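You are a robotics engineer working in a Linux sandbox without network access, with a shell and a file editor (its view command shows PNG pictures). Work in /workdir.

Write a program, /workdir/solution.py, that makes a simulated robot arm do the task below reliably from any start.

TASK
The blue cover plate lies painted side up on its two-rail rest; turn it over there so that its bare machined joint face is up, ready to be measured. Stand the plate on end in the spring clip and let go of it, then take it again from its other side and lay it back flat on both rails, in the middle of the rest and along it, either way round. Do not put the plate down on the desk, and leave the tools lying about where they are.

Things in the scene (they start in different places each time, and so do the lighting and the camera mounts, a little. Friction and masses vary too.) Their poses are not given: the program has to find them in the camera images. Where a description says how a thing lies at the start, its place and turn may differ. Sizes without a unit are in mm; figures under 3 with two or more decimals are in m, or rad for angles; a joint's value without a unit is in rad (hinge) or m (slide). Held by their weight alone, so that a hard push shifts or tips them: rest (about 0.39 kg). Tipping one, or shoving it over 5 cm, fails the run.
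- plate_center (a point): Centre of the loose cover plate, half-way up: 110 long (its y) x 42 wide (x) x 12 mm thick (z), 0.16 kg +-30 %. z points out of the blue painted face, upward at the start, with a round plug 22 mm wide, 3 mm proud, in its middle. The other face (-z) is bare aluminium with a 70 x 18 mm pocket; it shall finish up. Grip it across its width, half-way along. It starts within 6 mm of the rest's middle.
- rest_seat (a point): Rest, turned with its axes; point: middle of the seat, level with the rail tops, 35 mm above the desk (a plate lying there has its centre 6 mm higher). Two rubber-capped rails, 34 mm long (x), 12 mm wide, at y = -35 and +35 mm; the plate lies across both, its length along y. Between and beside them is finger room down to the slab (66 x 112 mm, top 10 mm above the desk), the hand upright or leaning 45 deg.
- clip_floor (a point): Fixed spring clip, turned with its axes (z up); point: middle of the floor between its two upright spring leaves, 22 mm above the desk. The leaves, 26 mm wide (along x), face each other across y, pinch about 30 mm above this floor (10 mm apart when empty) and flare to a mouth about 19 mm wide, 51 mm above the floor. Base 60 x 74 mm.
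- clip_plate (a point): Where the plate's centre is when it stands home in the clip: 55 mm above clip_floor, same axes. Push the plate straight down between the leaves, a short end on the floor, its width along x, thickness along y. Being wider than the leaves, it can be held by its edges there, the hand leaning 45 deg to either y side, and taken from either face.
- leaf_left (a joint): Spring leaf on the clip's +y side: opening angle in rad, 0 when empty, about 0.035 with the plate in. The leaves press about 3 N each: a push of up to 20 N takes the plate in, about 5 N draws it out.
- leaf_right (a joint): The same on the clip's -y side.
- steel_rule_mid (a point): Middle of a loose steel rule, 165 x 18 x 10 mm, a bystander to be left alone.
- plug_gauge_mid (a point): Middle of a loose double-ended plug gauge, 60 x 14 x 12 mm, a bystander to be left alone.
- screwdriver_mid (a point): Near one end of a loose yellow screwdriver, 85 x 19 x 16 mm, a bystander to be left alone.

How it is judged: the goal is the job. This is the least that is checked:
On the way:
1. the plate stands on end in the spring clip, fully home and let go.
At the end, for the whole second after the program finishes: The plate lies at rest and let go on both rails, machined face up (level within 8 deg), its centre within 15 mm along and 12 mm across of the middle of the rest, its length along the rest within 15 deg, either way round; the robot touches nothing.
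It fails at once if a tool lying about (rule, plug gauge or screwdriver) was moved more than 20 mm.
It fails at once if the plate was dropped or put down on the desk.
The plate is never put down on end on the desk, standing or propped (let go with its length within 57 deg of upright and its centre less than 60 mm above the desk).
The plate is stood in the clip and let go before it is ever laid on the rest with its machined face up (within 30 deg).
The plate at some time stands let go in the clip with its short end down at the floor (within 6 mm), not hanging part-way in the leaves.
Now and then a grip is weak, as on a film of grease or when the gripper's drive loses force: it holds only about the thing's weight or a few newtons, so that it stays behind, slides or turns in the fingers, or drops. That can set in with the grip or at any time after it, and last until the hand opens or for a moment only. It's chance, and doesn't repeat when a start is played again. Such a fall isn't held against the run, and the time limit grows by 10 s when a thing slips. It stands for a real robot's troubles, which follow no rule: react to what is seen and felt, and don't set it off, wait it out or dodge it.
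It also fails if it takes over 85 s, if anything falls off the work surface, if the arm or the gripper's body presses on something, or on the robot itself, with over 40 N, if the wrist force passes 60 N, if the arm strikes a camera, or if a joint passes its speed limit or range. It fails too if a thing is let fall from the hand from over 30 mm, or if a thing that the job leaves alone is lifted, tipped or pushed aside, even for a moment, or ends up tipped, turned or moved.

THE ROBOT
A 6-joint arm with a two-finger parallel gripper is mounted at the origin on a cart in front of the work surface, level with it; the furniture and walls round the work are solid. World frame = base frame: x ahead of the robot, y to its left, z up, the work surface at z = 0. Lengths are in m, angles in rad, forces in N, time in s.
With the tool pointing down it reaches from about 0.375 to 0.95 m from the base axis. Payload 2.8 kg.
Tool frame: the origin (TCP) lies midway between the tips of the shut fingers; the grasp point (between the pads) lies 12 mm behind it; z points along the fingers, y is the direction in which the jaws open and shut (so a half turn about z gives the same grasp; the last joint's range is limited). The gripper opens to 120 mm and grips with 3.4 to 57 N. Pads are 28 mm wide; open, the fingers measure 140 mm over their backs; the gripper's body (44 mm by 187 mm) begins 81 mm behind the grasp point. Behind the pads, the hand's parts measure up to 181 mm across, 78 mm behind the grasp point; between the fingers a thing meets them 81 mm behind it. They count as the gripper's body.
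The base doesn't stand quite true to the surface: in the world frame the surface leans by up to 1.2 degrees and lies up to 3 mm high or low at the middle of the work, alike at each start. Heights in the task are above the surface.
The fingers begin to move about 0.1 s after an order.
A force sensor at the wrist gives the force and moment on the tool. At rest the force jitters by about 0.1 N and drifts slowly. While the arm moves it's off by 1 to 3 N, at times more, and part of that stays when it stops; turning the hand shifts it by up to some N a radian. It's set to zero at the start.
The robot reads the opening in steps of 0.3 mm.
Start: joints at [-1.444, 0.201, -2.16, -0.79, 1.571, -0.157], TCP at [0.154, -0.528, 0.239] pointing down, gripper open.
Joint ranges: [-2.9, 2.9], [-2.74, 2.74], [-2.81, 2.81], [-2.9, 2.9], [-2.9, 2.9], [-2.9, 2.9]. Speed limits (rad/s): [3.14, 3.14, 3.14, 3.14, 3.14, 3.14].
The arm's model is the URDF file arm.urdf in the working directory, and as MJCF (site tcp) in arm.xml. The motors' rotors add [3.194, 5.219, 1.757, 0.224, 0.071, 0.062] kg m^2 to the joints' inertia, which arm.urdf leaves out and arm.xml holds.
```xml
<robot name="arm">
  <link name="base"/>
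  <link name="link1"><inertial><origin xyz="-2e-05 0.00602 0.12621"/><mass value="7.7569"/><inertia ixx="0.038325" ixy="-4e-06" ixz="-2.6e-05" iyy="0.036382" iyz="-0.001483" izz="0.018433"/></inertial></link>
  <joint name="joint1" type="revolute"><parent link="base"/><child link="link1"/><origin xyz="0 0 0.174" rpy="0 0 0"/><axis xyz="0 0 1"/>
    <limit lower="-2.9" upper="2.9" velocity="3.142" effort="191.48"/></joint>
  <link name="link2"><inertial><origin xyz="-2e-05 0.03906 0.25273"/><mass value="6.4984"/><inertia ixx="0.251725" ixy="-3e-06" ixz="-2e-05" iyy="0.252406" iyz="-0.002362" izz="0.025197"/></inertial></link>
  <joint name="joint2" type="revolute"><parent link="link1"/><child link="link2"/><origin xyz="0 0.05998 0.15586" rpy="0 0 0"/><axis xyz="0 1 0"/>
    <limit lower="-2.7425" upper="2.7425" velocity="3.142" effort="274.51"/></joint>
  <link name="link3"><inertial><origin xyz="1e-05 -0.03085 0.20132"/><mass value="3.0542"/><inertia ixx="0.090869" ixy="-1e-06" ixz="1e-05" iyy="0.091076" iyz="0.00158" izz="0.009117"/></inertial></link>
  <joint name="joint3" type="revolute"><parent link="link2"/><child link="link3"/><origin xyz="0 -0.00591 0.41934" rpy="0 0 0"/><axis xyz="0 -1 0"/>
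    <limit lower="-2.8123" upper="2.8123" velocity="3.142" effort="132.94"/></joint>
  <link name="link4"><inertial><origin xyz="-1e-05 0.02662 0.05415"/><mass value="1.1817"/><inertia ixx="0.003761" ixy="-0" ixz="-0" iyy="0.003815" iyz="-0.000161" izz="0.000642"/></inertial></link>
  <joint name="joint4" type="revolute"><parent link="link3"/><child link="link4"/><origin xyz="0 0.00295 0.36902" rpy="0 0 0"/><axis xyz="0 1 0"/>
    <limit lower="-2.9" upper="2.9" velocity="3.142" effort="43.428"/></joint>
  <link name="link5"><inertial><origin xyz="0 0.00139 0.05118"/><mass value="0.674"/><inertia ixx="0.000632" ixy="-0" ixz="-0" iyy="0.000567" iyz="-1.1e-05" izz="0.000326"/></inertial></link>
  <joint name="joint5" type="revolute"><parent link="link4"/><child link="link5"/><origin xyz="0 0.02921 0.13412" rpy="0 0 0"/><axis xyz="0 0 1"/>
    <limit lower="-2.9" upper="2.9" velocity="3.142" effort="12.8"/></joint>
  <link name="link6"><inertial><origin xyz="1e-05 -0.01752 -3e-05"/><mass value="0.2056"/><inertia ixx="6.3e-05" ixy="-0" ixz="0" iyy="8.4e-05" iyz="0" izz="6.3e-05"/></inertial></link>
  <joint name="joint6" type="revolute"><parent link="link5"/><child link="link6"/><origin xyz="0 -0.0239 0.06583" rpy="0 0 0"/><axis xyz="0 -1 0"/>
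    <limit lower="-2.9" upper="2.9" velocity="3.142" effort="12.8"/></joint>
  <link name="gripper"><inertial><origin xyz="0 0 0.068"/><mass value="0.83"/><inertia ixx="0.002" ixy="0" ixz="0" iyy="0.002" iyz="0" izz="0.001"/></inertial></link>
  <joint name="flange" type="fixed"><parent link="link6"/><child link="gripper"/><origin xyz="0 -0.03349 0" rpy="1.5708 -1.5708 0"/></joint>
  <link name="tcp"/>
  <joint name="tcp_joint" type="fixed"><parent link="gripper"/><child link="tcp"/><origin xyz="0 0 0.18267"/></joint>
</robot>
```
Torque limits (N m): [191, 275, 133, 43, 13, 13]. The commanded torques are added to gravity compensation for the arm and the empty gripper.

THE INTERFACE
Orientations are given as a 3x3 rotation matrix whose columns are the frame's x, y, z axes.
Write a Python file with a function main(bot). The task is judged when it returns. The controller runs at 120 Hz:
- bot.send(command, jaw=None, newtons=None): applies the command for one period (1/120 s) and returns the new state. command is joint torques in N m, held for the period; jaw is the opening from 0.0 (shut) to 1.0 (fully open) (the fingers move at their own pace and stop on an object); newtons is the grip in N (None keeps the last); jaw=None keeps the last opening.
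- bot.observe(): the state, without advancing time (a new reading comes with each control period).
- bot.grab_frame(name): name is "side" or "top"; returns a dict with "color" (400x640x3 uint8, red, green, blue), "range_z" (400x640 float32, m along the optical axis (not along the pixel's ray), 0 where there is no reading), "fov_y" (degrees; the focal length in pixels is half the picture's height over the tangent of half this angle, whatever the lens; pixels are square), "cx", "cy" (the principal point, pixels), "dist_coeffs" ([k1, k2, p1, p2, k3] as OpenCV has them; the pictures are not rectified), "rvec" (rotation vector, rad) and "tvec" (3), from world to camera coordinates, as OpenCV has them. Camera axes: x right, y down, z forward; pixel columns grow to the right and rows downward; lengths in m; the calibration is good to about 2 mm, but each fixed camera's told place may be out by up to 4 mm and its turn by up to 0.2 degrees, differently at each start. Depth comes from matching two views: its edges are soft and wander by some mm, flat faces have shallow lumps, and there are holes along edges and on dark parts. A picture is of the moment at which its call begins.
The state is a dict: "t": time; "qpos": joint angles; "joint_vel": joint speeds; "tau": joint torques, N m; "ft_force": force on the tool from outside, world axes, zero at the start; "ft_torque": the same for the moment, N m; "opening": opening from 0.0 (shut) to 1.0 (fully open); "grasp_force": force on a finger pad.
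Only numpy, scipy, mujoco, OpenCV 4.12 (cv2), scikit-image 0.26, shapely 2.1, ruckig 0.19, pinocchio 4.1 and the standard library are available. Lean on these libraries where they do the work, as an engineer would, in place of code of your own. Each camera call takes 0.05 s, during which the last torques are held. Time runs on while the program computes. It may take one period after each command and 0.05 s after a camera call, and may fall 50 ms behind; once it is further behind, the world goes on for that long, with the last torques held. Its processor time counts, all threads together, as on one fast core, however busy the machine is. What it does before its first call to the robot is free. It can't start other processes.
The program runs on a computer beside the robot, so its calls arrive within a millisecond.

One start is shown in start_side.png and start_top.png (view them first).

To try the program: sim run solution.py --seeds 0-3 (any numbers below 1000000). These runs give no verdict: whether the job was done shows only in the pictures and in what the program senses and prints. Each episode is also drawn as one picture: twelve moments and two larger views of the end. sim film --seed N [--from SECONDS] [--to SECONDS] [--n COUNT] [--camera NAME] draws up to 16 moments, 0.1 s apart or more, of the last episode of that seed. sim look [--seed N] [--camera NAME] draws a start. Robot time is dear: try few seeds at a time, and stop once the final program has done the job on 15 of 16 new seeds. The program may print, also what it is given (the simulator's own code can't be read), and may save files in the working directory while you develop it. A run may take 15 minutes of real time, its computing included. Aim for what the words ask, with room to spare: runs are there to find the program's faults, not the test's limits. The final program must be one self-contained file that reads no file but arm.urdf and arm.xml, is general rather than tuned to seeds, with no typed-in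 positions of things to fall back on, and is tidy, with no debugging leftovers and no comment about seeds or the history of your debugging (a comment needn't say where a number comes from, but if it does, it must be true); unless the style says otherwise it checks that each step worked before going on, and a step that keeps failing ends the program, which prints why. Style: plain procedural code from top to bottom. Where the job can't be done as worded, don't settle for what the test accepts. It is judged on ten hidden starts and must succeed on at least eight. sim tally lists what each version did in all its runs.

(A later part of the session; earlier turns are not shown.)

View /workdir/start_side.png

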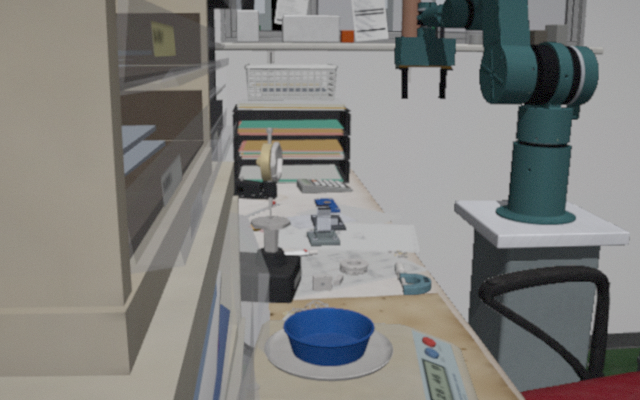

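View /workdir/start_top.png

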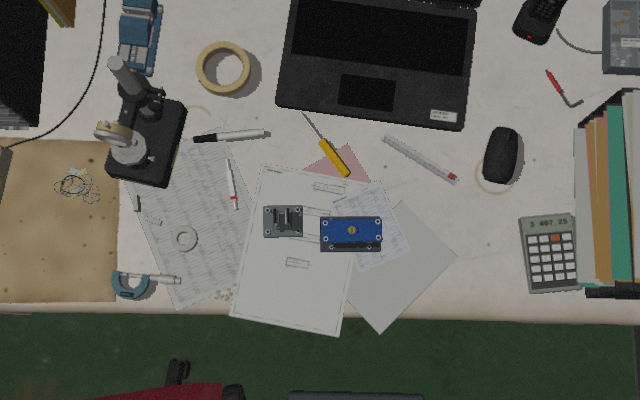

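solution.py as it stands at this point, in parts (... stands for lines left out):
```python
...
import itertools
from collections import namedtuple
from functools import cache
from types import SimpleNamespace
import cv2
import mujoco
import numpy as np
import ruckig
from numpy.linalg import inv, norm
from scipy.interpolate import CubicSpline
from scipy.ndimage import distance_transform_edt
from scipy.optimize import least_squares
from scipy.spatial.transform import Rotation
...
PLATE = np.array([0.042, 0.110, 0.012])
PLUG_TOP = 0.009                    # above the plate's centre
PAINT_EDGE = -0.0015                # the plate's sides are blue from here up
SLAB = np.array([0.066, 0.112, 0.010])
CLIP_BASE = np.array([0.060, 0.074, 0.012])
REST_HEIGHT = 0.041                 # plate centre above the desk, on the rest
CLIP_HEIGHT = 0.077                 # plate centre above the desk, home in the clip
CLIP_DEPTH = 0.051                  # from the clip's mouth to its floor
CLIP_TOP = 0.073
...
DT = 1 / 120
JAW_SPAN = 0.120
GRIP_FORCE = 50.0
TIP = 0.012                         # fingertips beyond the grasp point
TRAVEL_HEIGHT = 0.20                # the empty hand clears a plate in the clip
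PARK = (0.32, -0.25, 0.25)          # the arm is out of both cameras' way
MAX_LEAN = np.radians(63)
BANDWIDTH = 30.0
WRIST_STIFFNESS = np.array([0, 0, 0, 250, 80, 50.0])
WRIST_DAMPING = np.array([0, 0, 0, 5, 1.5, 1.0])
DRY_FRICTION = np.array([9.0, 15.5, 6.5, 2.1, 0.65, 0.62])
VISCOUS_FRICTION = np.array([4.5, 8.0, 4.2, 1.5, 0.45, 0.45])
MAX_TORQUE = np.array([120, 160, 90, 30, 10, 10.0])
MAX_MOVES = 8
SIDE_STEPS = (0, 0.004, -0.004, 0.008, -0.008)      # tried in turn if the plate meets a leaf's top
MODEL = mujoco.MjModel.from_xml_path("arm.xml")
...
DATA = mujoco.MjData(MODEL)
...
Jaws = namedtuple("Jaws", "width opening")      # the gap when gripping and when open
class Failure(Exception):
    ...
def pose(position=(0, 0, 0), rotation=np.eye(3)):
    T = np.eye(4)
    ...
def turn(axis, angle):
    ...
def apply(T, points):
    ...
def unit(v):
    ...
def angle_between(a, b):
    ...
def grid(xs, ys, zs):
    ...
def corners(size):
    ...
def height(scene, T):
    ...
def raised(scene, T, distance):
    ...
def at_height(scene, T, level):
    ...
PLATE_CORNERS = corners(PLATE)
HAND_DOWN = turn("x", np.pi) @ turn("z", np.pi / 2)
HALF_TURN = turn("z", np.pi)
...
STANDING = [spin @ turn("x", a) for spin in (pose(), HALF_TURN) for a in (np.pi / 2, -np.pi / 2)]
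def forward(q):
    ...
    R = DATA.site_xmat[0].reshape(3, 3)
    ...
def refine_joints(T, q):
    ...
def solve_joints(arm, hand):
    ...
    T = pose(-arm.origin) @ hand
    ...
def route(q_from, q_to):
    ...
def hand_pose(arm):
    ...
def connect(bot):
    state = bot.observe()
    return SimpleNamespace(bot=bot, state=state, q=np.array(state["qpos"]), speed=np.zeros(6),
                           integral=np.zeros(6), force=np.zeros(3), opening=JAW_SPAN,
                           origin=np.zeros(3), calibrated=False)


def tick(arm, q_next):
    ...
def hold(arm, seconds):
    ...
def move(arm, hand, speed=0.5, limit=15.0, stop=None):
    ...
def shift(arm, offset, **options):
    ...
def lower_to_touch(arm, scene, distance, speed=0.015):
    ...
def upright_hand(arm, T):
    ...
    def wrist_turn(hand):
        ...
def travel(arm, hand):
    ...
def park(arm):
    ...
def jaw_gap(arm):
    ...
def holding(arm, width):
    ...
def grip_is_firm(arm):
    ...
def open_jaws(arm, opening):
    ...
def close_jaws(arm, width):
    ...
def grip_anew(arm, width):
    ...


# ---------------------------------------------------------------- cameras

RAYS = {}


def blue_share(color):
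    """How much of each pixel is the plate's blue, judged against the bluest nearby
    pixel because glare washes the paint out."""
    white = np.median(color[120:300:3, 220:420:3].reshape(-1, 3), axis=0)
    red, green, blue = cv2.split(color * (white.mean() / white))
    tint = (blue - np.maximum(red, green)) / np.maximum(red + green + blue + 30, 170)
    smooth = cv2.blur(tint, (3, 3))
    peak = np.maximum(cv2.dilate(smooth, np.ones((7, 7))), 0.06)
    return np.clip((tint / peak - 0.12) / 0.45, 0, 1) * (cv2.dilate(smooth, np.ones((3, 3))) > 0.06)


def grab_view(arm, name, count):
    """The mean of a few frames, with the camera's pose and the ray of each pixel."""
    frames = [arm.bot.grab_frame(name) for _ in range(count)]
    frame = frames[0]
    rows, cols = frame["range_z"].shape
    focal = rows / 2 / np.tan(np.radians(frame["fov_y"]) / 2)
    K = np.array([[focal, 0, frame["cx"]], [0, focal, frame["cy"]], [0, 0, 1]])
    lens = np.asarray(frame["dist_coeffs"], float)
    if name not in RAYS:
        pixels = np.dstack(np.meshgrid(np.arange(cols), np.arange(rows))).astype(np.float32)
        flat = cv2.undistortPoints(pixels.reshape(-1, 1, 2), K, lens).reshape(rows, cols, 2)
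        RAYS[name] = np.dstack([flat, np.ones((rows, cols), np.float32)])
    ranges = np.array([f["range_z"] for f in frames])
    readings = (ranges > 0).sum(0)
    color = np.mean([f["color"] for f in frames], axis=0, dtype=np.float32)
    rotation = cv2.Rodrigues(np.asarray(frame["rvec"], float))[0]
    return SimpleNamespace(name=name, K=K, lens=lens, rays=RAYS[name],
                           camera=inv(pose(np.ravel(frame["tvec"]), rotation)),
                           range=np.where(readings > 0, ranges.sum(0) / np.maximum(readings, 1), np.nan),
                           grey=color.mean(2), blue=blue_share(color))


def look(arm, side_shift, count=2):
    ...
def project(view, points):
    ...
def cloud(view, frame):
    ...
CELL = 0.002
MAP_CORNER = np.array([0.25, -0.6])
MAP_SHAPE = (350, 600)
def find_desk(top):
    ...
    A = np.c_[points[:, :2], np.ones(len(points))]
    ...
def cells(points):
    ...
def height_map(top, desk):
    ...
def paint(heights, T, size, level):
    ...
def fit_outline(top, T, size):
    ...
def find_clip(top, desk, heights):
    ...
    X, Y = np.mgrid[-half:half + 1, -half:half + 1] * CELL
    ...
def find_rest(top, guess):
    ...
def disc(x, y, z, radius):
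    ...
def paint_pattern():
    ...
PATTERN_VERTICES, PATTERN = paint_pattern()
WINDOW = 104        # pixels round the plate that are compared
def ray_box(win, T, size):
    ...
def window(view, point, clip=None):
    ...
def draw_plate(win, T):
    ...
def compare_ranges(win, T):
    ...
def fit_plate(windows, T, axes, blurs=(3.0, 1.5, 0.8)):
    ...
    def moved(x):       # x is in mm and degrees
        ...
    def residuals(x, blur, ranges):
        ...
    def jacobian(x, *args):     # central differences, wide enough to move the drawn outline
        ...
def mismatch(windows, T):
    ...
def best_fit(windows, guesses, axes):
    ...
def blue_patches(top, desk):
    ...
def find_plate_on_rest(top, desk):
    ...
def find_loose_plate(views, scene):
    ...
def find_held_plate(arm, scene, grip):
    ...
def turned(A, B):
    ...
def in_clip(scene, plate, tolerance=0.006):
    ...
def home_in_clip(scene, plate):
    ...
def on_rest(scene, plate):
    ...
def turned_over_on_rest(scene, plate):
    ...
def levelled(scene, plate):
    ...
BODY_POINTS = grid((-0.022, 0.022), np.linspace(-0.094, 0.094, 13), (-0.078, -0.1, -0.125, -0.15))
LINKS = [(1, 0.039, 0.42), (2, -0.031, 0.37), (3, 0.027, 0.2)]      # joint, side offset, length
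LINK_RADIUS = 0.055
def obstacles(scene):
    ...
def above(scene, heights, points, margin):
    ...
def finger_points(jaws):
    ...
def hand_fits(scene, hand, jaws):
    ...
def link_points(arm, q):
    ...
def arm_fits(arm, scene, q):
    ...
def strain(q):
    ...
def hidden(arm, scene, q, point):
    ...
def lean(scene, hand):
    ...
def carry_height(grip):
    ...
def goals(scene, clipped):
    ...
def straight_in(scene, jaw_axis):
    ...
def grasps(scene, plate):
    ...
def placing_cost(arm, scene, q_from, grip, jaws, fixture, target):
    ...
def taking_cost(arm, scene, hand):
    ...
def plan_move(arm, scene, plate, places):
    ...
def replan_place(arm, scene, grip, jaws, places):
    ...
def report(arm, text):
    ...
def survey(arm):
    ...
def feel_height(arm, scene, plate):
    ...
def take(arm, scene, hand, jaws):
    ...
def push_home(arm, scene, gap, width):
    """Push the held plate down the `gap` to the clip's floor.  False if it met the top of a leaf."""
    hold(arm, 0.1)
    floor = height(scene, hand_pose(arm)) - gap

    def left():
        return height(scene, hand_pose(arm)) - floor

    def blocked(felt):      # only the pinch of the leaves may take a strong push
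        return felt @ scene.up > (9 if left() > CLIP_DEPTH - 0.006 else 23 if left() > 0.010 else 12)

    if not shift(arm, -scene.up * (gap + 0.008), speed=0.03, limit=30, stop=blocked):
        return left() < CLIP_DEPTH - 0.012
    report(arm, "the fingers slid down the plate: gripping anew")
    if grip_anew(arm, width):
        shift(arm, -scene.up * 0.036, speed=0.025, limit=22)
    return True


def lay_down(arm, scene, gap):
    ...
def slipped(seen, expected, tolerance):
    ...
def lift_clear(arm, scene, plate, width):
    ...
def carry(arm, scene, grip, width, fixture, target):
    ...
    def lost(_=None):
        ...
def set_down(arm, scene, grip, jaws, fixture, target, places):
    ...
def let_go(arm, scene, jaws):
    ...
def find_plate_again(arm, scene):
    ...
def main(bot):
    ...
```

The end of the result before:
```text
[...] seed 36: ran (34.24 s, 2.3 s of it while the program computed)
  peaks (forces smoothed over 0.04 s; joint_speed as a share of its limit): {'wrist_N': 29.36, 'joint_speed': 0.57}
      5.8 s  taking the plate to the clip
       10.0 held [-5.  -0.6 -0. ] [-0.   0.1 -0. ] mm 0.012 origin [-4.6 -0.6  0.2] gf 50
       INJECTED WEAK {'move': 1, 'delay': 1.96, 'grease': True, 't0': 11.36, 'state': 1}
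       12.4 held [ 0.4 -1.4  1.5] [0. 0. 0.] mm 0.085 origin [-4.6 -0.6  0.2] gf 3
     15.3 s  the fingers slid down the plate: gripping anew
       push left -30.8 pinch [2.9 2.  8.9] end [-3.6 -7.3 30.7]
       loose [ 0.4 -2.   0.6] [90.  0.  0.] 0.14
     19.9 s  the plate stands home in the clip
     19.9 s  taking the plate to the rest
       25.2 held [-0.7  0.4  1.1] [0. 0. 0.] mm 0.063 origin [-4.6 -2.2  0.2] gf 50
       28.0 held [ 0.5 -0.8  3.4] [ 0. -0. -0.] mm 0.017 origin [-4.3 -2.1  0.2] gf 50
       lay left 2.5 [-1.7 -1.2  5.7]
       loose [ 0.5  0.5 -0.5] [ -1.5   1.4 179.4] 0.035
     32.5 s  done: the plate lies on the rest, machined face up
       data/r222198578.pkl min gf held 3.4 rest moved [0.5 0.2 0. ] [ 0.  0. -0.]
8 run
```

```bash
cd /workdir; python - <<'E'
s=open('solution.py').read()
def rep(a,b):
    global s
    assert s.count(a)==1,a
    s=s.replace(a,b)
rep("RAYS = {}\n\n\n","")
rep("def blue_share(color):","def blue_share(color, white):")
rep("    white = np.median(color[120:300:3, 220:420:3].reshape(-1, 3), axis=0)\n","")
rep('''    if name not in RAYS:
''','''    color = np.mean([f["color"] for f in frames], axis=0, dtype=np.float32)
    if name not in arm.cameras:     # the first look, before the arm is in the picture
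''')
rep('''        RAYS[name] = np.dstack([flat, np.ones((rows, cols), np.float32)])
''','''        middle = color[rows * 3 // 10:rows * 3 // 4:3, cols // 3:cols * 2 // 3:3]
        arm.cameras[name] = np.dstack([flat, np.ones((rows, cols), np.float32)]), np.median(middle, axis=(0, 1))
    rays, white = arm.cameras[name]
''')
rep('''    color = np.mean([f["color"] for f in frames], axis=0, dtype=np.float32)
    rotation''','''    rotation''')
rep("rays=RAYS[name]","rays=rays");rep("blue_share(color))","blue_share(color, white))")
rep("origin=np.zeros(3), calibrated=False)","origin=np.zeros(3), calibrated=False, cameras={})")
rep("shift(arm, -scene.up * 0.036, speed=0.025, limit=22)","shift(arm, -scene.up * 0.036, speed=0.02, limit=21)")
rep("    for attempt in","    for attempt in") if 0 else None
open('solution.py','w').write(s)
E
awk 'length>118{print FILENAME": "FNR": "length}' solution.py; wc -l solution.py; sed -n 1,60p solution.py; sed -n '/finding the plate/,/--- planning/p' solution.py
```

```bash
cd /workdir; sleep 2; sim run solution.py --seeds 1000-1015 > final.txt; grep -v "printed\|taking\|stands home" final.txt | cut -c1-140
```

```text
1078 solution.py
"""Turn the cover plate over on its rest by way of the spring clip.

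The program looks where the plate is, moves it one stage on (into the clip, then
onto the rest) and looks again, so a plate that slipped or fell is taken up from
wherever it is seen.  Poses are 4x4 matrices in the world as the top camera sees
it; the arm's offset in that world is measured on the way.  "Hand" is the tool
frame moved to the grasp point.
"""
import itertools
from collections import namedtuple
from functools import cache
from types import SimpleNamespace

import cv2
import mujoco
import numpy as np
import ruckig
from numpy.linalg import inv, norm
from scipy.interpolate import CubicSpline
from scipy.ndimage import distance_transform_edt
from scipy.optimize import least_squares
from scipy.spatial.transform import Rotation

# Parts (m).
PLATE = np.array([0.042, 0.110, 0.012])
PLUG_TOP = 0.009                    # above the plate's centre
PAINT_EDGE = -0.0015                # the plate's sides are blue from here up
SLAB = np.array([0.066, 0.112, 0.010])
CLIP_BASE = np.array([0.060, 0.074, 0.012])
REST_HEIGHT = 0.041                 # plate centre above the desk, on the rest
CLIP_HEIGHT = 0.077                 # plate centre above the desk, home in the clip
CLIP_DEPTH = 0.051                  # from the clip's mouth to its floor
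CLIP_TOP = 0.073

# Robot.
DT = 1 / 120
JAW_SPAN = 0.120
GRIP_FORCE = 50.0
TIP = 0.012                         # fingertips beyond the grasp point
TRAVEL_HEIGHT = 0.20                # the empty hand clears a plate in the clip
PARK = (0.32, -0.25, 0.25)          # the arm is out of both cameras' way
MAX_LEAN = np.radians(63)
BANDWIDTH = 30.0
WRIST_STIFFNESS = np.array([0, 0, 0, 250, 80, 50.0])
WRIST_DAMPING = np.array([0, 0, 0, 5, 1.5, 1.0])
DRY_FRICTION = np.array([9.0, 15.5, 6.5, 2.1, 0.65, 0.62])
VISCOUS_FRICTION = np.array([4.5, 8.0, 4.2, 1.5, 0.45, 0.45])
MAX_TORQUE = np.array([120, 160, 90, 30, 10, 10.0])
MAX_MOVES = 8
SIDE_STEPS = (0, 0.004, -0.004, 0.008, -0.008)      # tried in turn if the plate meets a leaf's top

MODEL = mujoco.MjModel.from_xml_path("arm.xml")
MODEL.opt.gravity[:] = 0            # the robot compensates gravity itself
DATA = mujoco.MjData(MODEL)
cv2.setNumThreads(1)


Jaws = namedtuple("Jaws", "width opening")      # the gap when gripping and when open


# ---------------------------------------------------------------- finding the plate

def disc(x, y, z, radius):
    return np.array([(x + radius * np.cos(a), y + radius * np.sin(a), z) for a in np.arange(8) * np.pi / 4])


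def paint_pattern():
    """The plate's blue (1) and other (0) patches in drawing order: all vertices, and for each
    patch its rows of them, its normal (zero if it shows from all sides) and its value."""
    x, y, z = PLATE / 2 - 0.0004        # drawing includes the outline itself
    pocket = (-0.009, 0.009), (-0.035, 0.035)
    patches = {"plug": (np.r_[disc(0, 0, z, 0.011), disc(0, 0, PLUG_TOP, 0.011)], (0, 0, 0), 1),
               "joint face": (grid((-x, x), (-y, y), [-z]), (0, 0, -1), 0),
               "pocket rim": (grid(*pocket, [-z]), (0, 0, -1), 0),
               "pocket": (grid(*pocket, [PAINT_EDGE]), (0, 0, -1), 1),
               "painted face": (grid((-x, x), (-y, y), [z]), (0, 0, 1), 1),
               "plug screw": (disc(0, 0, PLUG_TOP, 0.0072), (0, 0, 1), 0)}
    for s in (-1, 1):
        for value, band in enumerate([(-z, PAINT_EDGE), (PAINT_EDGE, z)]):
            patches["side", s, value] = grid([s * x], (-y, y), band), (s, 0, 0), value
            patches["end", s, value] = grid((-x, x), [s * y], band), (0, s, 0), value
        for t in (-1, 1):
            patches["bolt hole", s, t] = disc(t * 0.0145, s * 0.0475, z, 0.0042), (0, 0, 1), 0
    vertices, table = [], {}
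    for name, (points, normal, value) in patches.items():
        table[name] = slice(len(vertices), len(vertices) + len(points)), np.array(normal), value
        vertices += list(points)
    return np.array(vertices), table


PATTERN_VERTICES, PATTERN = paint_pattern()
WINDOW = 104        # pixels round the plate that are compared


def ray_box(win, T, size):
    """Range at which each pixel's ray enters a box (infinite where it misses), and
    the cosine of its angle of incidence there."""
    eye = (win.view.camera[:3, 3] - T[:3, 3]) @ T[:3, :3]
    rays = win.rays @ T[:3, :3] + 1e-9
    entries = (-np.sign(rays) * size / 2 - eye) / rays
    entry, leave = entries.max(2), (entries + size / abs(rays)).min(2)
    incidence = np.take_along_axis(abs(rays), entries.argmax(2)[..., None], 2)[..., 0]
    return np.where(entry < leave, entry, np.inf), np.where(entry < leave, incidence, 1)


def window(view, point, clip=None):
    """The part of a view round a point, with the range to the clip's leaves."""
    corner = np.rint(project(view, point)).astype(int) - WINDOW // 2
    corner = np.clip(corner, 0, np.array(view.blue.shape[::-1]) - WINDOW)
    area = np.s_[corner[1]:corner[1] + WINDOW, corner[0]:corner[0] + WINDOW]
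    win = SimpleNamespace(view=view, corner=corner, blue=view.blue[area], grey=view.grey[area],
                          range=view.range[area], rays=view.rays[area] @ view.camera[:3, :3].T, leaves=np.inf)
    if clip is not None:
        size = np.array([0.032, 0.009, CLIP_TOP + 0.005])
        win.leaves = np.minimum(*(ray_box(win, clip @ pose((0, y, size[2] / 2 - CLIP_HEIGHT)), size)[0]
                                  for y in (-0.0115, 0.0115)))
    return win


def draw_plate(win, T):
    """Where the window would show blue with the plate at T."""
    fine = 3
    pixels = project(win.view, apply(T, PATTERN_VERTICES)) - win.corner
    pixels = (((pixels + 0.5) * fine - 0.5) * 16).astype(np.float32)
    eye = (win.view.camera[:3, 3] - T[:3, 3]) @ T[:3, :3]
    canvas = np.zeros((WINDOW * fine, WINDOW * fine), np.uint8)
    for name, (rows, normal, value) in PATTERN.items():
        if normal @ eye >= 0:
            outline = cv2.convexHull(pixels[rows])
            if name == "pocket":        # its floor shows through its rim only
                rim = cv2.convexHull(pixels[PATTERN["pocket rim"][0]])
                outline = cv2.intersectConvexConvex(outline, rim)[1] if min(len(outline), len(rim)) > 2 else None
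            if outline is not None:
                cv2.fillConvexPoly(canvas, np.rint(outline).astype(np.int32), 255 * value, shift=4)
    return cv2.resize(canvas, (WINDOW, WINDOW), interpolation=cv2.INTER_AREA).astype(np.float32) / 255


def compare_ranges(win, T):
    """Weight of each pixel (low where something may hide the plate at T), and the
    measured points that lie well inside the plate's outline."""
    entry, incidence = ray_box(win, T, PLATE)
    surface = entry[tuple(distance_transform_edt(np.isinf(entry), return_distances=False, return_indices=True))]
    behind = win.range - surface
    slack = 0.008 if win.view.name == "top" else 0.025
    covered = (behind < -slack) | (win.leaves < surface) | (win.grey < 32)      # the fingers are black
    grazed = incidence < (0.3 if win.view.name == "top" else 0.15)             # paint may look grey there
    weight = np.select([win.blue > 0.3, covered | grazed, behind < slack], [1, 0, 0.5], 1)
    inside = cv2.erode(np.isfinite(entry).astype(np.uint8), np.ones((5, 5))) > 0
    inside &= (abs(behind) < 0.015) & (win.grey > 32) & (win.view.name == "top")
    return weight.astype(np.float32), win.view.camera[:3, 3] + win.rays[inside] * win.range[inside, None]


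def fit_plate(windows, T, axes, blurs=(3.0, 1.5, 0.8)):
    """Move the plate from T, and turn it about the given world axes, until it looks
    as it does in the windows."""
    axes = np.reshape(axes, (-1, 3))

    def moved(x):       # x is in mm and degrees
        rotation = cv2.Rodrigues(np.radians(x[3:] @ axes))[0]
        return pose(T[:3, 3] + x[:3] / 1000, rotation @ T[:3, :3])

    def residuals(x, blur, ranges):
        plate, parts = moved(x), [0.1 * x]
        for win, (weight, points) in zip(windows, ranges):
            difference = cv2.GaussianBlur((draw_plate(win, plate) - win.blue) * weight, (0, 0), blur)
            gaps = (abs((points - plate[:3, 3]) @ plate[:3, :3]) - PLATE / 2).max(1)
            parts += [2 * np.sqrt(blur) * difference[::2, ::2].ravel(), 45 * gaps]
        return np.concatenate(parts)

    def jacobian(x, *args):     # central differences, wide enough to move the drawn outline
        return np.stack([residuals(x + d, *args) - residuals(x - d, *args) for d in 0.5 * np.eye(len(x))], 1)

    x = np.zeros(3 + len(axes))
    for blur in blurs:
        args = blur, [compare_ranges(win, moved(x)) for win in windows]
        start = x
        x = start + least_squares(lambda dx: residuals(start + dx, *args), np.zeros(len(x)),
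                                  lambda dx: jacobian(start + dx, *args),
                                  x_scale=2 * blur, ftol=0.02, max_nfev=6).x
    return moved(x)


def mismatch(windows, T):
    """Wrongly predicted pixels as a share of the blue ones."""
    wrong = 0
    for win in windows:
        difference = (draw_plate(win, T) - win.blue) * np.sqrt(compare_ranges(win, T)[0])
        wrong += (cv2.GaussianBlur(difference, (0, 0), 1) ** 2).sum()
    return wrong / (sum(win.blue.sum() for win in windows) + 1)


def best_fit(windows, guesses, axes):
    rough = [fit_plate(windows, T, axes, blurs=(3.0,)) for T in guesses]
    rough.sort(key=lambda T: mismatch(windows, T))
    return min((fit_plate(windows, T, axes) for T in rough[:2]), key=lambda T: mismatch(windows, T))


def blue_patches(top, desk):
    """Points, in the desk's frame, of each patch of the plate's blue within reach; largest first."""
    points = cloud(top, desk)
    mask = (top.blue > 0.7) & (norm(points[..., :2], axis=2) < 0.8) & (points[..., 2] < 0.2)
    count, labels = cv2.connectedComponents(cv2.dilate(mask.astype(np.uint8), np.ones((3, 3))))
    patches = [points[mask][labels[mask] == label] for label in range(1, count)]
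    return sorted((p for p in patches if len(p) > 60), key=len, reverse=True)


def find_plate_on_rest(top, desk):
    """The plate lying blue side up at the height of the rails."""
    for points in blue_patches(top, desk):
        centre, (a, b), angle = cv2.minAreaRect(points[:, :2].astype(np.float32))
        if a > b:
            a, b, angle = b, a, angle + 90
        if norm([a, b] - PLATE[:2]) < 0.02:
            guess = desk @ pose((*centre, REST_HEIGHT)) @ turn("z", np.radians((angle + 90) % 180 - 90))
            return fit_plate([window(top, guess[:3, 3])], guess, desk[:3, 2])
    raise Failure("the plate was not found")


def find_loose_plate(views, scene):
    """The plate in whatever pose it has come to rest."""
    for points in blue_patches(views[0], scene.desk)[:3]:
        points = apply(scene.desk, points)
        centre = points.mean(0)
        along = np.linalg.svd(points - centre, full_matrices=False)[2][0]
        across = unit(np.cross(along, scene.up))
        flat = pose(centre, np.c_[across, along, np.cross(across, along)])
        guesses = [flat @ pose((0, 0, -drop)) @ turn("y", roll * np.pi / 2)
                   for roll, drop in ((0, 0.006), (2, 0.003), (1, 0.015), (-1, 0.015))]
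        crest = np.percentile((points - scene.desk[:3, 3]) @ scene.up, 90)
        if crest > 0.085:
            if norm((centre - scene.clip[:3, 3])[:2]) < 0.04:
                stand, guesses = scene.clip, []
            else:
                stand = pose(centre, np.c_[np.cross(across, scene.up), across, scene.up])
            guesses += [at_height(scene, stand, crest - PLATE[1] / 2) @ way for way in STANDING[:2]]
        windows = [window(view, guesses[0][:3, 3], scene.clip) for view in views]
        plate = best_fit(windows, guesses, np.eye(3))
        if in_clip(scene, plate, 0.012) and height(scene, plate) < CLIP_HEIGHT + 0.022:
            square = min((scene.clip @ way for way in STANDING), key=lambda T: turned(T, plate))
            plate = fit_plate(windows, pose(plate[:3, 3], square[:3, :3]), [])      # the leaves hold it square
            plate = at_height(scene, plate, max(height(scene, plate), CLIP_HEIGHT))
        if mismatch(windows, plate) < 0.35:
            return plate
    return None


def find_held_plate(arm, scene, grip):
    """The plate's pose as seen in the hand; as expected from `grip` if it is hidden."""
    views = look(arm, scene.side_shift, count=1)
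    hand = hand_pose(arm)
    expected, jaw_axis = hand @ grip, hand[:3, 1]
    windows = [window(view, expected[:3, 3], scene.clip) for view in views]
    if sum(win.blue.sum() for win in windows) < 60:
        return expected
    unturned = fit_plate(windows, expected, [])
    plate = fit_plate(windows, unturned, jaw_axis)
    if mismatch(windows, plate) > 0.15:
        guesses = [hand @ turn("y", a) @ grip for a in np.radians([-70, -30, 30, 70])]
        plate = best_fit(windows, [plate, raised(scene, expected, -0.025)] + guesses, jaw_axis)
    misfit = mismatch(windows, plate)
    if misfit > 0.4:
        return expected
    if misfit > 0.8 * mismatch(windows, unturned) - 0.005:
        plate = unturned
    elif turned(plate, expected) < np.radians(5):       # too little to tell from no turn
        plate = fit_plate(windows, pose(plate[:3, 3], expected[:3, :3]), [], blurs=(1.5, 0.8))
    # The jaws centre the plate, so an error along them is the camera's.
    if windows[0].blue.sum() > 100:
        arm.origin += jaw_axis * ((plate - expected)[:3, 3] @ jaw_axis)
    return plate


def turned(A, B):
    return Rotation.from_matrix(A[:3, :3].T @ B[:3, :3]).magnitude()


def in_clip(scene, plate, tolerance=0.006):
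    """True if the plate's lower end is between the leaves or just over their mouth."""
    local = inv(scene.clip) @ plate
    foot = local[:3, 3] - np.sign(local[2, 1]) * local[:3, 1] * PLATE[1] / 2
    return abs(local[2, 1]) > 0.95 and abs(local[0, 0]) > 0.95 and abs(foot[0]) < 0.015 and abs(foot[1]) < tolerance


def home_in_clip(scene, plate):
    return in_clip(scene, plate) and height(scene, plate) - CLIP_HEIGHT < 0.0035


def on_rest(scene, plate):
    return (abs((inv(scene.rest) @ plate)[:3, 3]) < (0.014, 0.018, 0.005)).all()


def turned_over_on_rest(scene, plate):
    local = inv(scene.rest) @ plate
    return (local[2, 2] < -np.cos(np.radians(5)) and abs(local[1, 1]) > np.cos(np.radians(8))
            and (abs(local[:3, 3]) < (0.007, 0.008, 0.005)).all())


def levelled(scene, plate):
    """Drop the small errors in tilt and height of a plate lying flat on the rest or the desk."""
    blue_up = plate[:3, 2] @ scene.up > 0
    normal = scene.up if blue_up else -scene.up
    level = abs(plate[:3, 1] @ scene.up) < 0.06 and abs(plate[:3, 0] @ scene.up) < 0.12
    for support in (REST_HEIGHT, PLATE[2] / 2 if blue_up else PLUG_TOP):
        if level and abs(height(scene, plate) - support) < 0.0045:
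            rotation = Rotation.align_vectors([normal], [plate[:3, 2]])[0].as_matrix() @ plate[:3, :3]
            return at_height(scene, pose(plate[:3, 3], rotation), support)
    return plate


# ---------------------------------------------------------------- planning
```

```text
seed 1000: ran (31.69 s, 2.16 s of it while the program computed)
  peaks (forces smoothed over 0.04 s; joint_speed as a share of its limit): {'wrist_N': 18.41, 'joint_speed': 0.57}
     29.9 s  done: the plate lies on the rest, machined face up
seed 1001: ran (31.7 s, 2.17 s of it while the program computed)
  peaks (forces smoothed over 0.04 s; joint_speed as a share of its limit): {'wrist_N': 20.51, 'joint_speed': 0.54}
     29.9 s  done: the plate lies on the rest, machined face up
seed 1002: ran (31.4 s, 2.09 s of it while the program computed)
  peaks (forces smoothed over 0.04 s; joint_speed as a share of its limit): {'wrist_N': 13.92, 'joint_speed': 0.57}
     29.6 s  done: the plate lies on the rest, machined face up
seed 1003: ran (31.91 s, 2.19 s of it while the program computed)
  peaks (forces smoothed over 0.04 s; joint_speed as a share of its limit): {'wrist_N': 17.1, 'joint_speed': 0.55}
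     30.2 s  done: the plate lies on the rest, machined face up
seed 1004: ran (31.06 s, 2.01 s of it while the program computed)
  peaks (forces smoothed over 0.04 s; joint_speed as a share of its limit): {'wrist_N': 16.59, 'joint_speed': 0.57}
     29.4 s  done: the plate lies on the rest, machined face up
seed 1005: ran (31.3 s, 2.01 s of it while the program computed)
  peaks (forces smoothed over 0.04 s; joint_speed as a share of its limit): {'wrist_N': 16.02, 'joint_speed': 0.57}
     29.6 s  done: the plate lies on the rest, machined face up
seed 1006: ran (31.6 s, 2.15 s of it while the program computed)
  peaks (forces smoothed over 0.04 s; joint_speed as a share of its limit): {'wrist_N': 16.84, 'joint_speed': 0.57}
     29.8 s  done: the plate lies on the rest, machined face up
seed 1007: ran (32.18 s, 2.1 s of it while the program computed)
  peaks (forces smoothed over 0.04 s; joint_speed as a share of its limit): {'wrist_N': 15.39, 'joint_speed': 0.57}
     30.4 s  done: the plate lies on the rest, machined face up
seed 1008: ran (31.72 s, 2.12 s of it while the program computed)
  peaks (forces smoothed over 0.04 s; joint_speed as a share of its limit): {'wrist_N': 16.59, 'joint_speed': 0.57}
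     30.0 s  done: the plate lies on the rest, machined face up
seed 1009: ran (32.41 s, 2.11 s of it while the program computed)
  peaks (forces smoothed over 0.04 s; joint_speed as a share of its limit): {'wrist_N': 16.86, 'joint_speed': 0.57}
     30.7 s  done: the plate lies on the rest, machined face up
seed 1010: ran (31.71 s, 2.09 s of it while the program computed)
  peaks (forces smoothed over 0.04 s; joint_speed as a share of its limit): {'wrist_N': 17.66, 'joint_speed': 0.57}
     29.9 s  done: the plate lies on the rest, machined face up
seed 1011: ran (32.04 s, 2.1 s of it while the program computed)
  peaks (forces smoothed over 0.04 s; joint_speed as a share of its limit): {'wrist_N': 16.95, 'joint_speed': 0.57}
     30.3 s  done: the plate lies on the rest, machined face up
seed 1012: ran (31.5 s, 2.03 s of it while the program computed)
  peaks (forces smoothed over 0.04 s; joint_speed as a share of its limit): {'wrist_N': 17.01, 'joint_speed': 0.57}
     29.8 s  done: the plate lies on the rest, machined face up
seed 1013: ran (41.03 s, 2.97 s of it while the program computed)
  peaks (forces smoothed over 0.04 s; joint_speed as a share of its limit): {'wrist_N': 23.97, 'joint_speed': 0.55}
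     10.0 s  the grip is not holding
     39.2 s  done: the plate lies on the rest, machined face up
seed 1014: ran (33.77 s, 2.01 s of it while the program computed)
  peaks (forces smoothed over 0.04 s; joint_speed as a share of its limit): {'wrist_N': 15.88, 'joint_speed': 0.56}
     32.0 s  done: the plate lies on the rest, machined face up
seed 1015: ran (31.96 s, 2.43 s of it while the program computed)
  peaks (forces smoothed over 0.04 s; joint_speed as a share of its limit): {'wrist_N': 16.03, 'joint_speed': 0.57}
     30.2 s  done: the plate lies on the rest, machined face up
seed 1000 drawn, picture: /workdir/pics/film_90_1000.png
seed 1001 drawn, picture: /workdir/pics/film_90_1001.png
seed 1002 drawn, picture: /workdir/pics/film_90_1002.png
seed 1003 drawn, picture: /workdir/pics/film_90_1003.png
seed 1004 drawn, picture: /workdir/pics/film_90_1004.png
seed 1005 drawn, picture: /workdir/pics/film_90_1005.png
seed 1006 drawn, picture: /workdir/pics/film_90_1006.png
seed 1007 drawn, picture: /workdir/pics/film_90_1007.png
seed 1008 drawn, picture: /workdir/pics/film_90_1008.png
seed 1009 drawn, picture: /workdir/pics/film_90_1009.png
seed 1010 drawn, picture: /workdir/pics/film_90_1010.png
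seed 1011 drawn, picture: /workdir/pics/film_90_1011.png
seed 1012 drawn, picture: /workdir/pics/film_90_1012.png
seed 1013 drawn, picture: /workdir/pics/film_90_1013.png
seed 1014 drawn, picture: /workdir/pics/film_90_1014.png
seed 1015 drawn, picture: /workdir/pics/film_90_1015.png
16 run
```

```bash
cd /workdir; python - <<'E'
import cv2,numpy as np
ims=[]
for s in range(1000,1016):
    im=cv2.imread(f'pics/film_90_{s}.png');c=cv2.resize(im[675+110:675+330,150:480],None,fx=1.35,fy=1.35,interpolation=cv2.INTER_CUBIC);cv2.putText(c,str(s),(5,20),0,.7,(0,0,255),2);ims.append(c)
cv2.imwrite('a.png',np.vstack([np.hstack(ims[i:i+4]) for i in range(0,16,4)]))
E
grep -A12 "seed 1013: ran" final.txt; sim tally solution.py | tail -8; sim film --seed 1013 --from 8 --to 36 --n 16 --camera top
```

View /workdir/a.png

```text
seed 1013: ran (41.03 s, 2.97 s of it while the program computed)
  peaks (forces smoothed over 0.04 s; joint_speed as a share of its limit): {'wrist_N': 23.97, 'joint_speed': 0.55}
  printed:
      5.9 s  taking the plate to the clip
     10.0 s  the grip is not holding
     13.3 s  taking the plate to the clip
     27.4 s  the plate stands home in the clip
     27.4 s  taking the plate to the rest
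     39.2 s  done: the plate lies on the rest, machined face up
seed 1014: ran (33.77 s, 2.01 s of it while the program computed)
  peaks (forces smoothed over 0.04 s; joint_speed as a share of its limit): {'wrist_N': 15.88, 'joint_speed': 0.56}
  printed:
      5.8 s  taking the plate to the clip
version 2, e1.py: 1 runs, on seeds 0; peak wrist force 19 N, highest fall 0 mm, largest shift of a thing to be left alone 0 mm
version 3, dev.py: 4 runs, on seeds 0-3; peak wrist force 20 N, highest fall 0 mm, largest shift of a thing to be left alone 0 mm
version 4, devd.py: 4 runs, on seeds 4-7; peak wrist force 20 N, highest fall 60 mm, largest shift of a thing to be left alone 0 mm
version 5, dev.py: 1 runs, on seeds 7; peak wrist force 19 N, highest fall 0 mm, largest shift of a thing to be left alone 0 mm
version 6, dev.py: 12 runs, on seeds 7-18; peak wrist force 23 N, highest fall 0 mm, largest shift of a thing to be left alone 0 mm
version 7, devd.py: 12 runs, on seeds 15,19-29; peak wrist force 20 N, highest fall 76 mm, largest shift of a thing to be left alone 14 mm
version 8, devw.py: 8 runs, on seeds 15,30-36; peak wrist force 31 N, highest fall 14 mm, largest shift of a thing to be left alone 0 mm
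version 9, solution.py as it stands: 16 runs, on seeds 1000-1015; peak wrist force 24 N, highest fall 0 mm, largest shift of a thing to be left alone 0 mm
picture: /workdir/pics/part_0_1013.png
```

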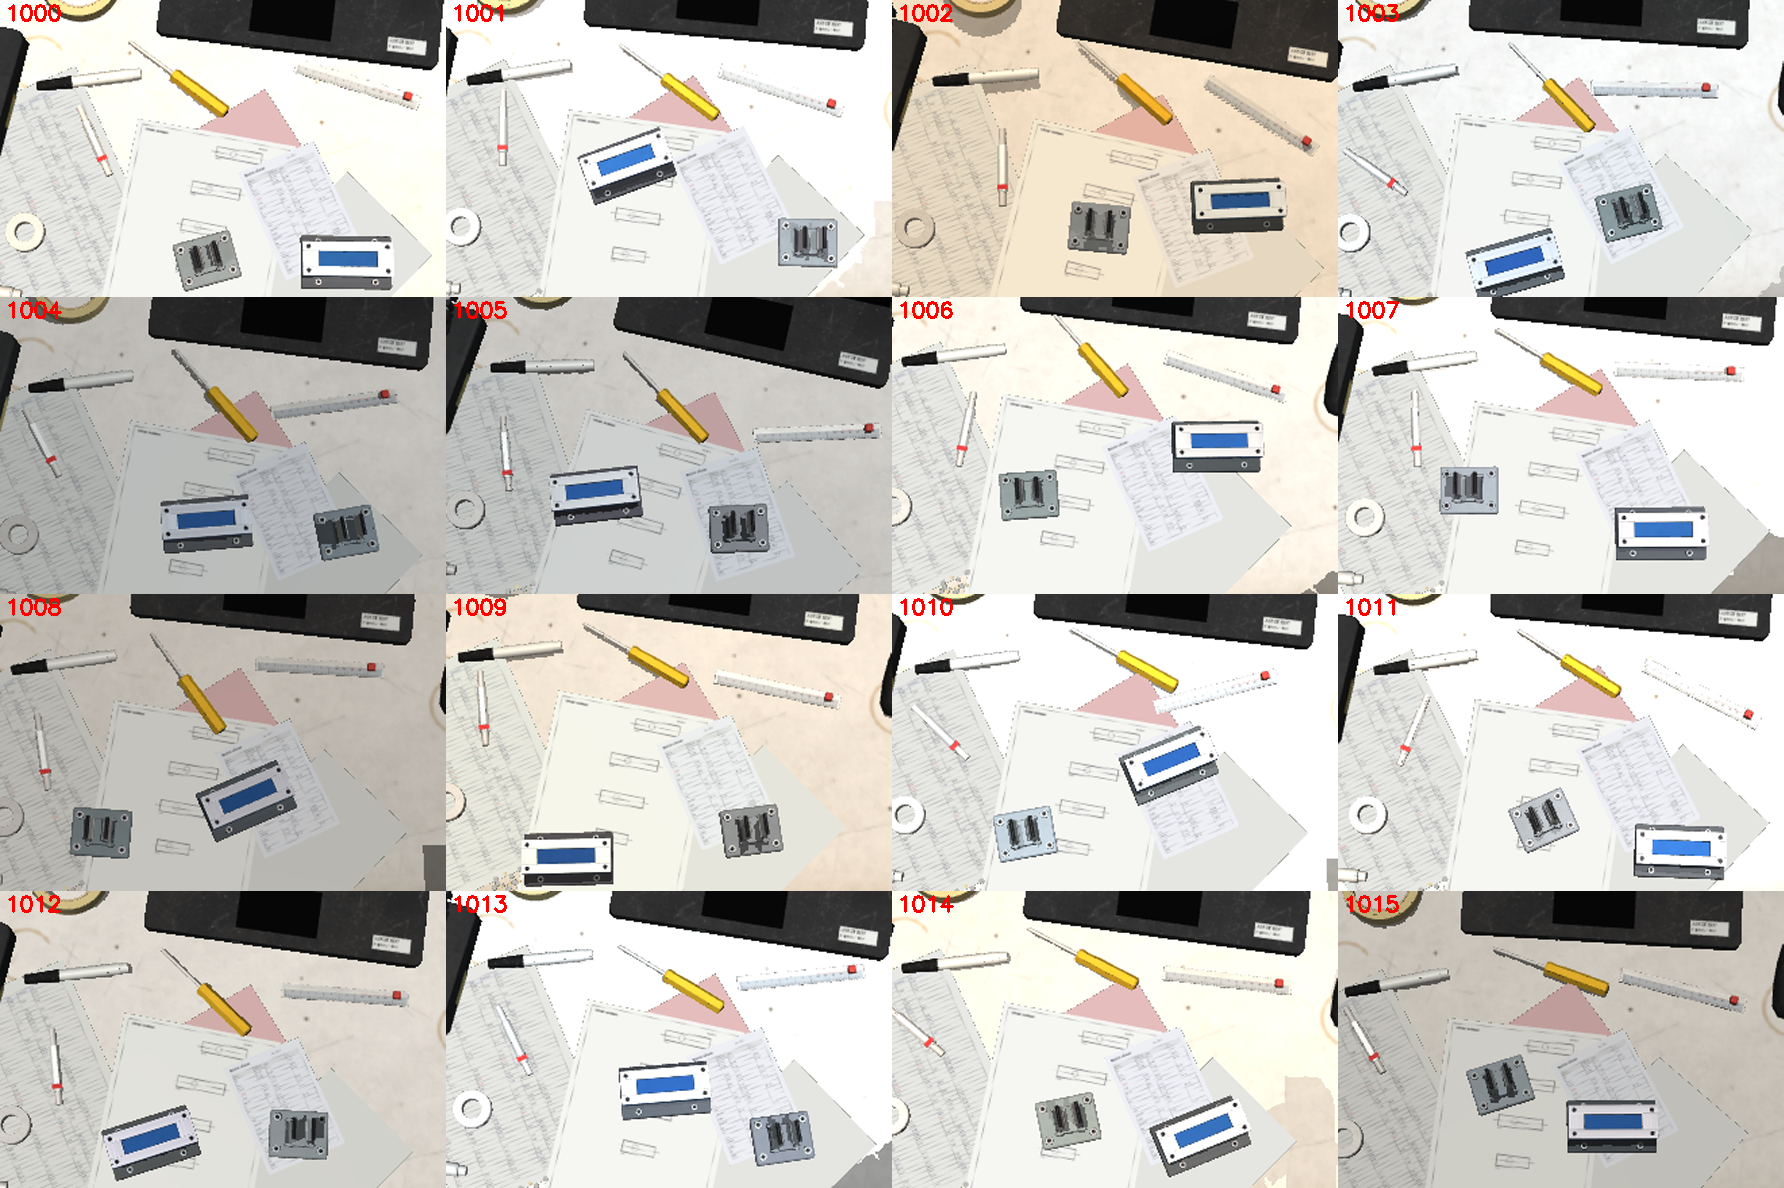

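```bash
cd /workdir; sim film --seed 24 --from 11.5 --to 22 --n 12 --camera top; cp $(ls -t pics/part_*_24.png | head -1) c.png
```

View /workdir/c.png

```text
picture: /workdir/pics/part_1_24.png
```

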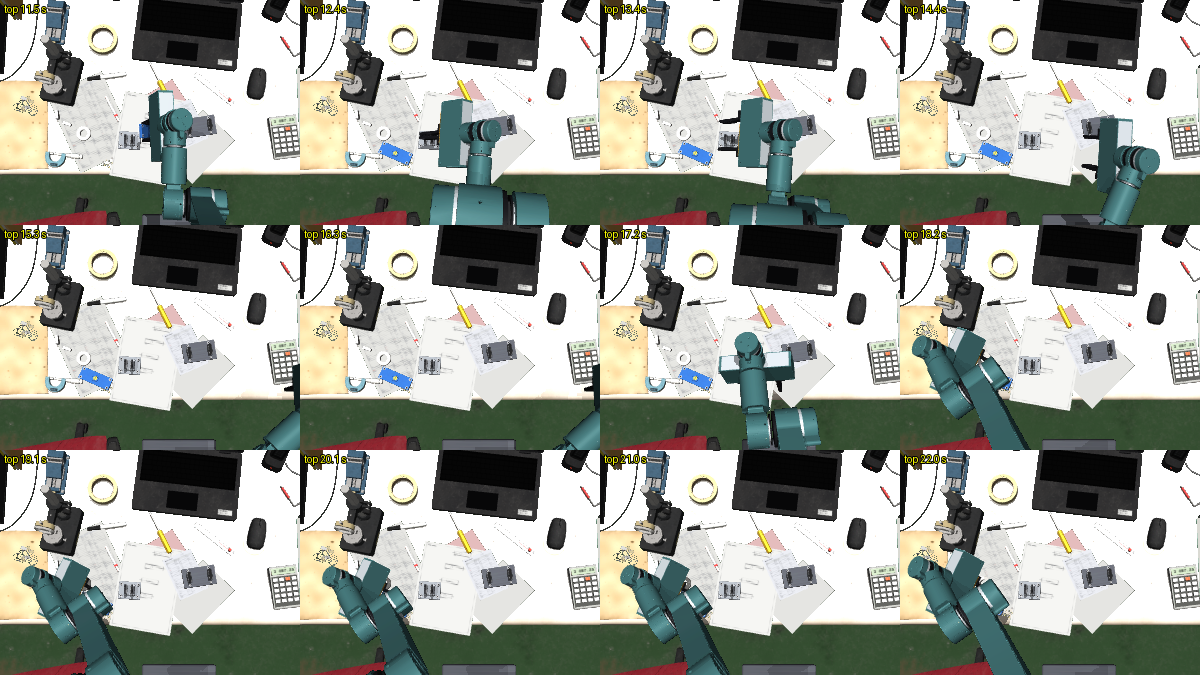

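```bash
cd /workdir; python - <<'E'
import subprocess,cv2,numpy as np,re
o=subprocess.run("sim film --seed 28 --from 24 --to 36 --n 4 --camera top",shell=True,capture_output=True,text=True).stdout
im=cv2.imread(re.search(r'(/\S+png)',o).group(1));print(im.shape);cv2.imwrite('c.png',cv2.resize(im,None,fx=1.6,fy=1.6,interpolation=cv2.INTER_CUBIC))
E
mkdir -p scratch; mv $(ls *.py | grep -v '^solution.py$') *.txt a.png b.png data scratch/; rm -rf __pycache__; ls; sim tally solution.py | tail -1
```

View /workdir/c.png

```text
(900, 1200, 3)
arm.urdf
arm.xml
c.png
pics
scratch
solution.py
start_side.png
start_top.png
version 9, solution.py as it stands: 16 runs, on seeds 1000-1015; peak wrist force 24 N, highest fall 0 mm, largest shift of a thing to be left alone 0 mm
```

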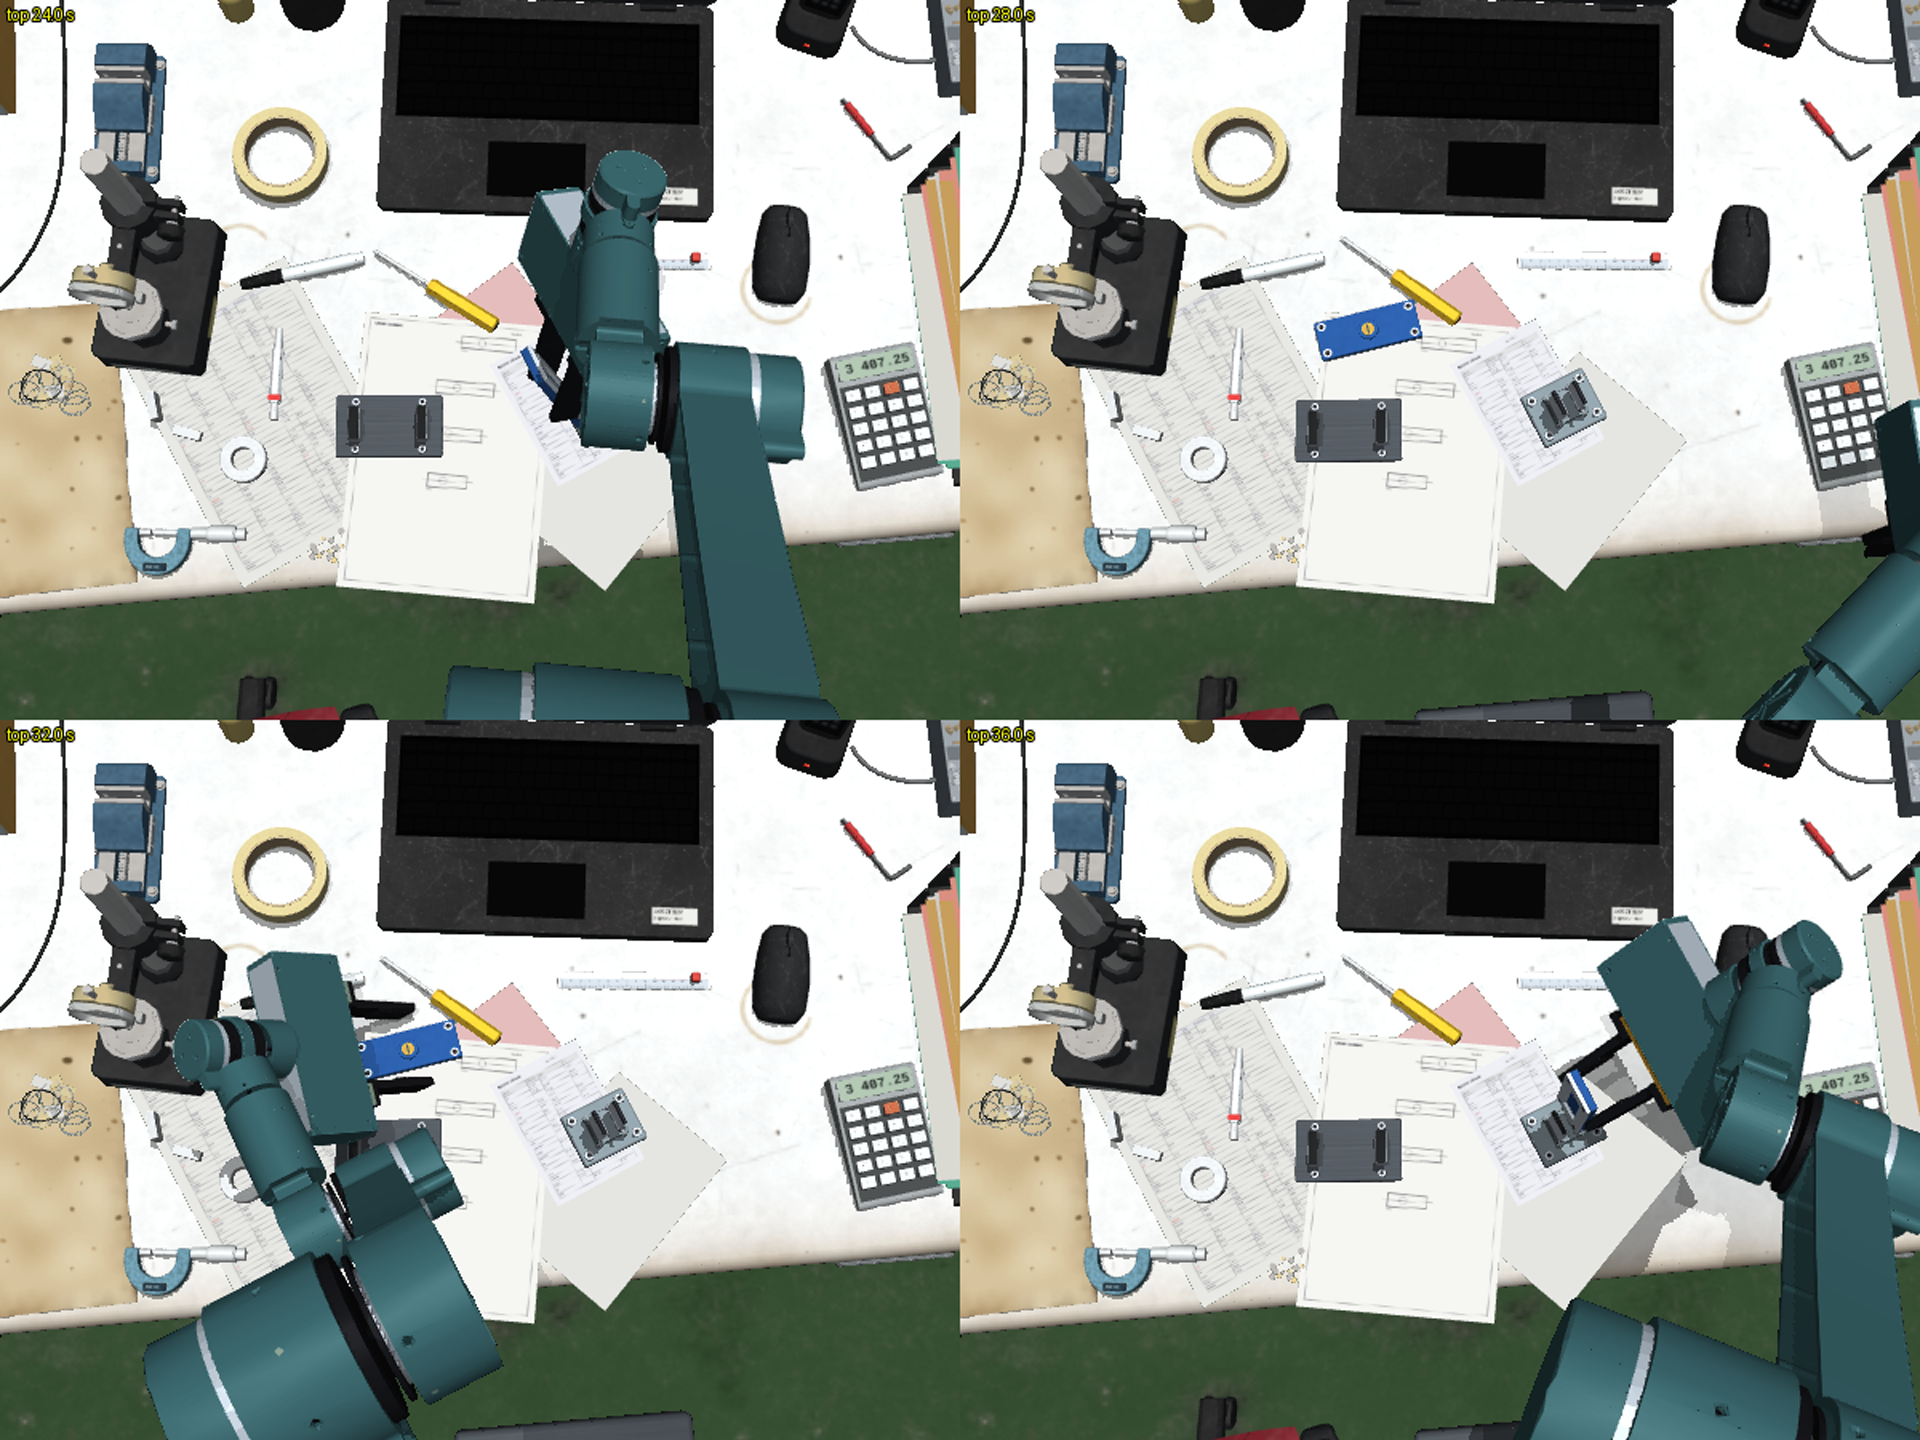

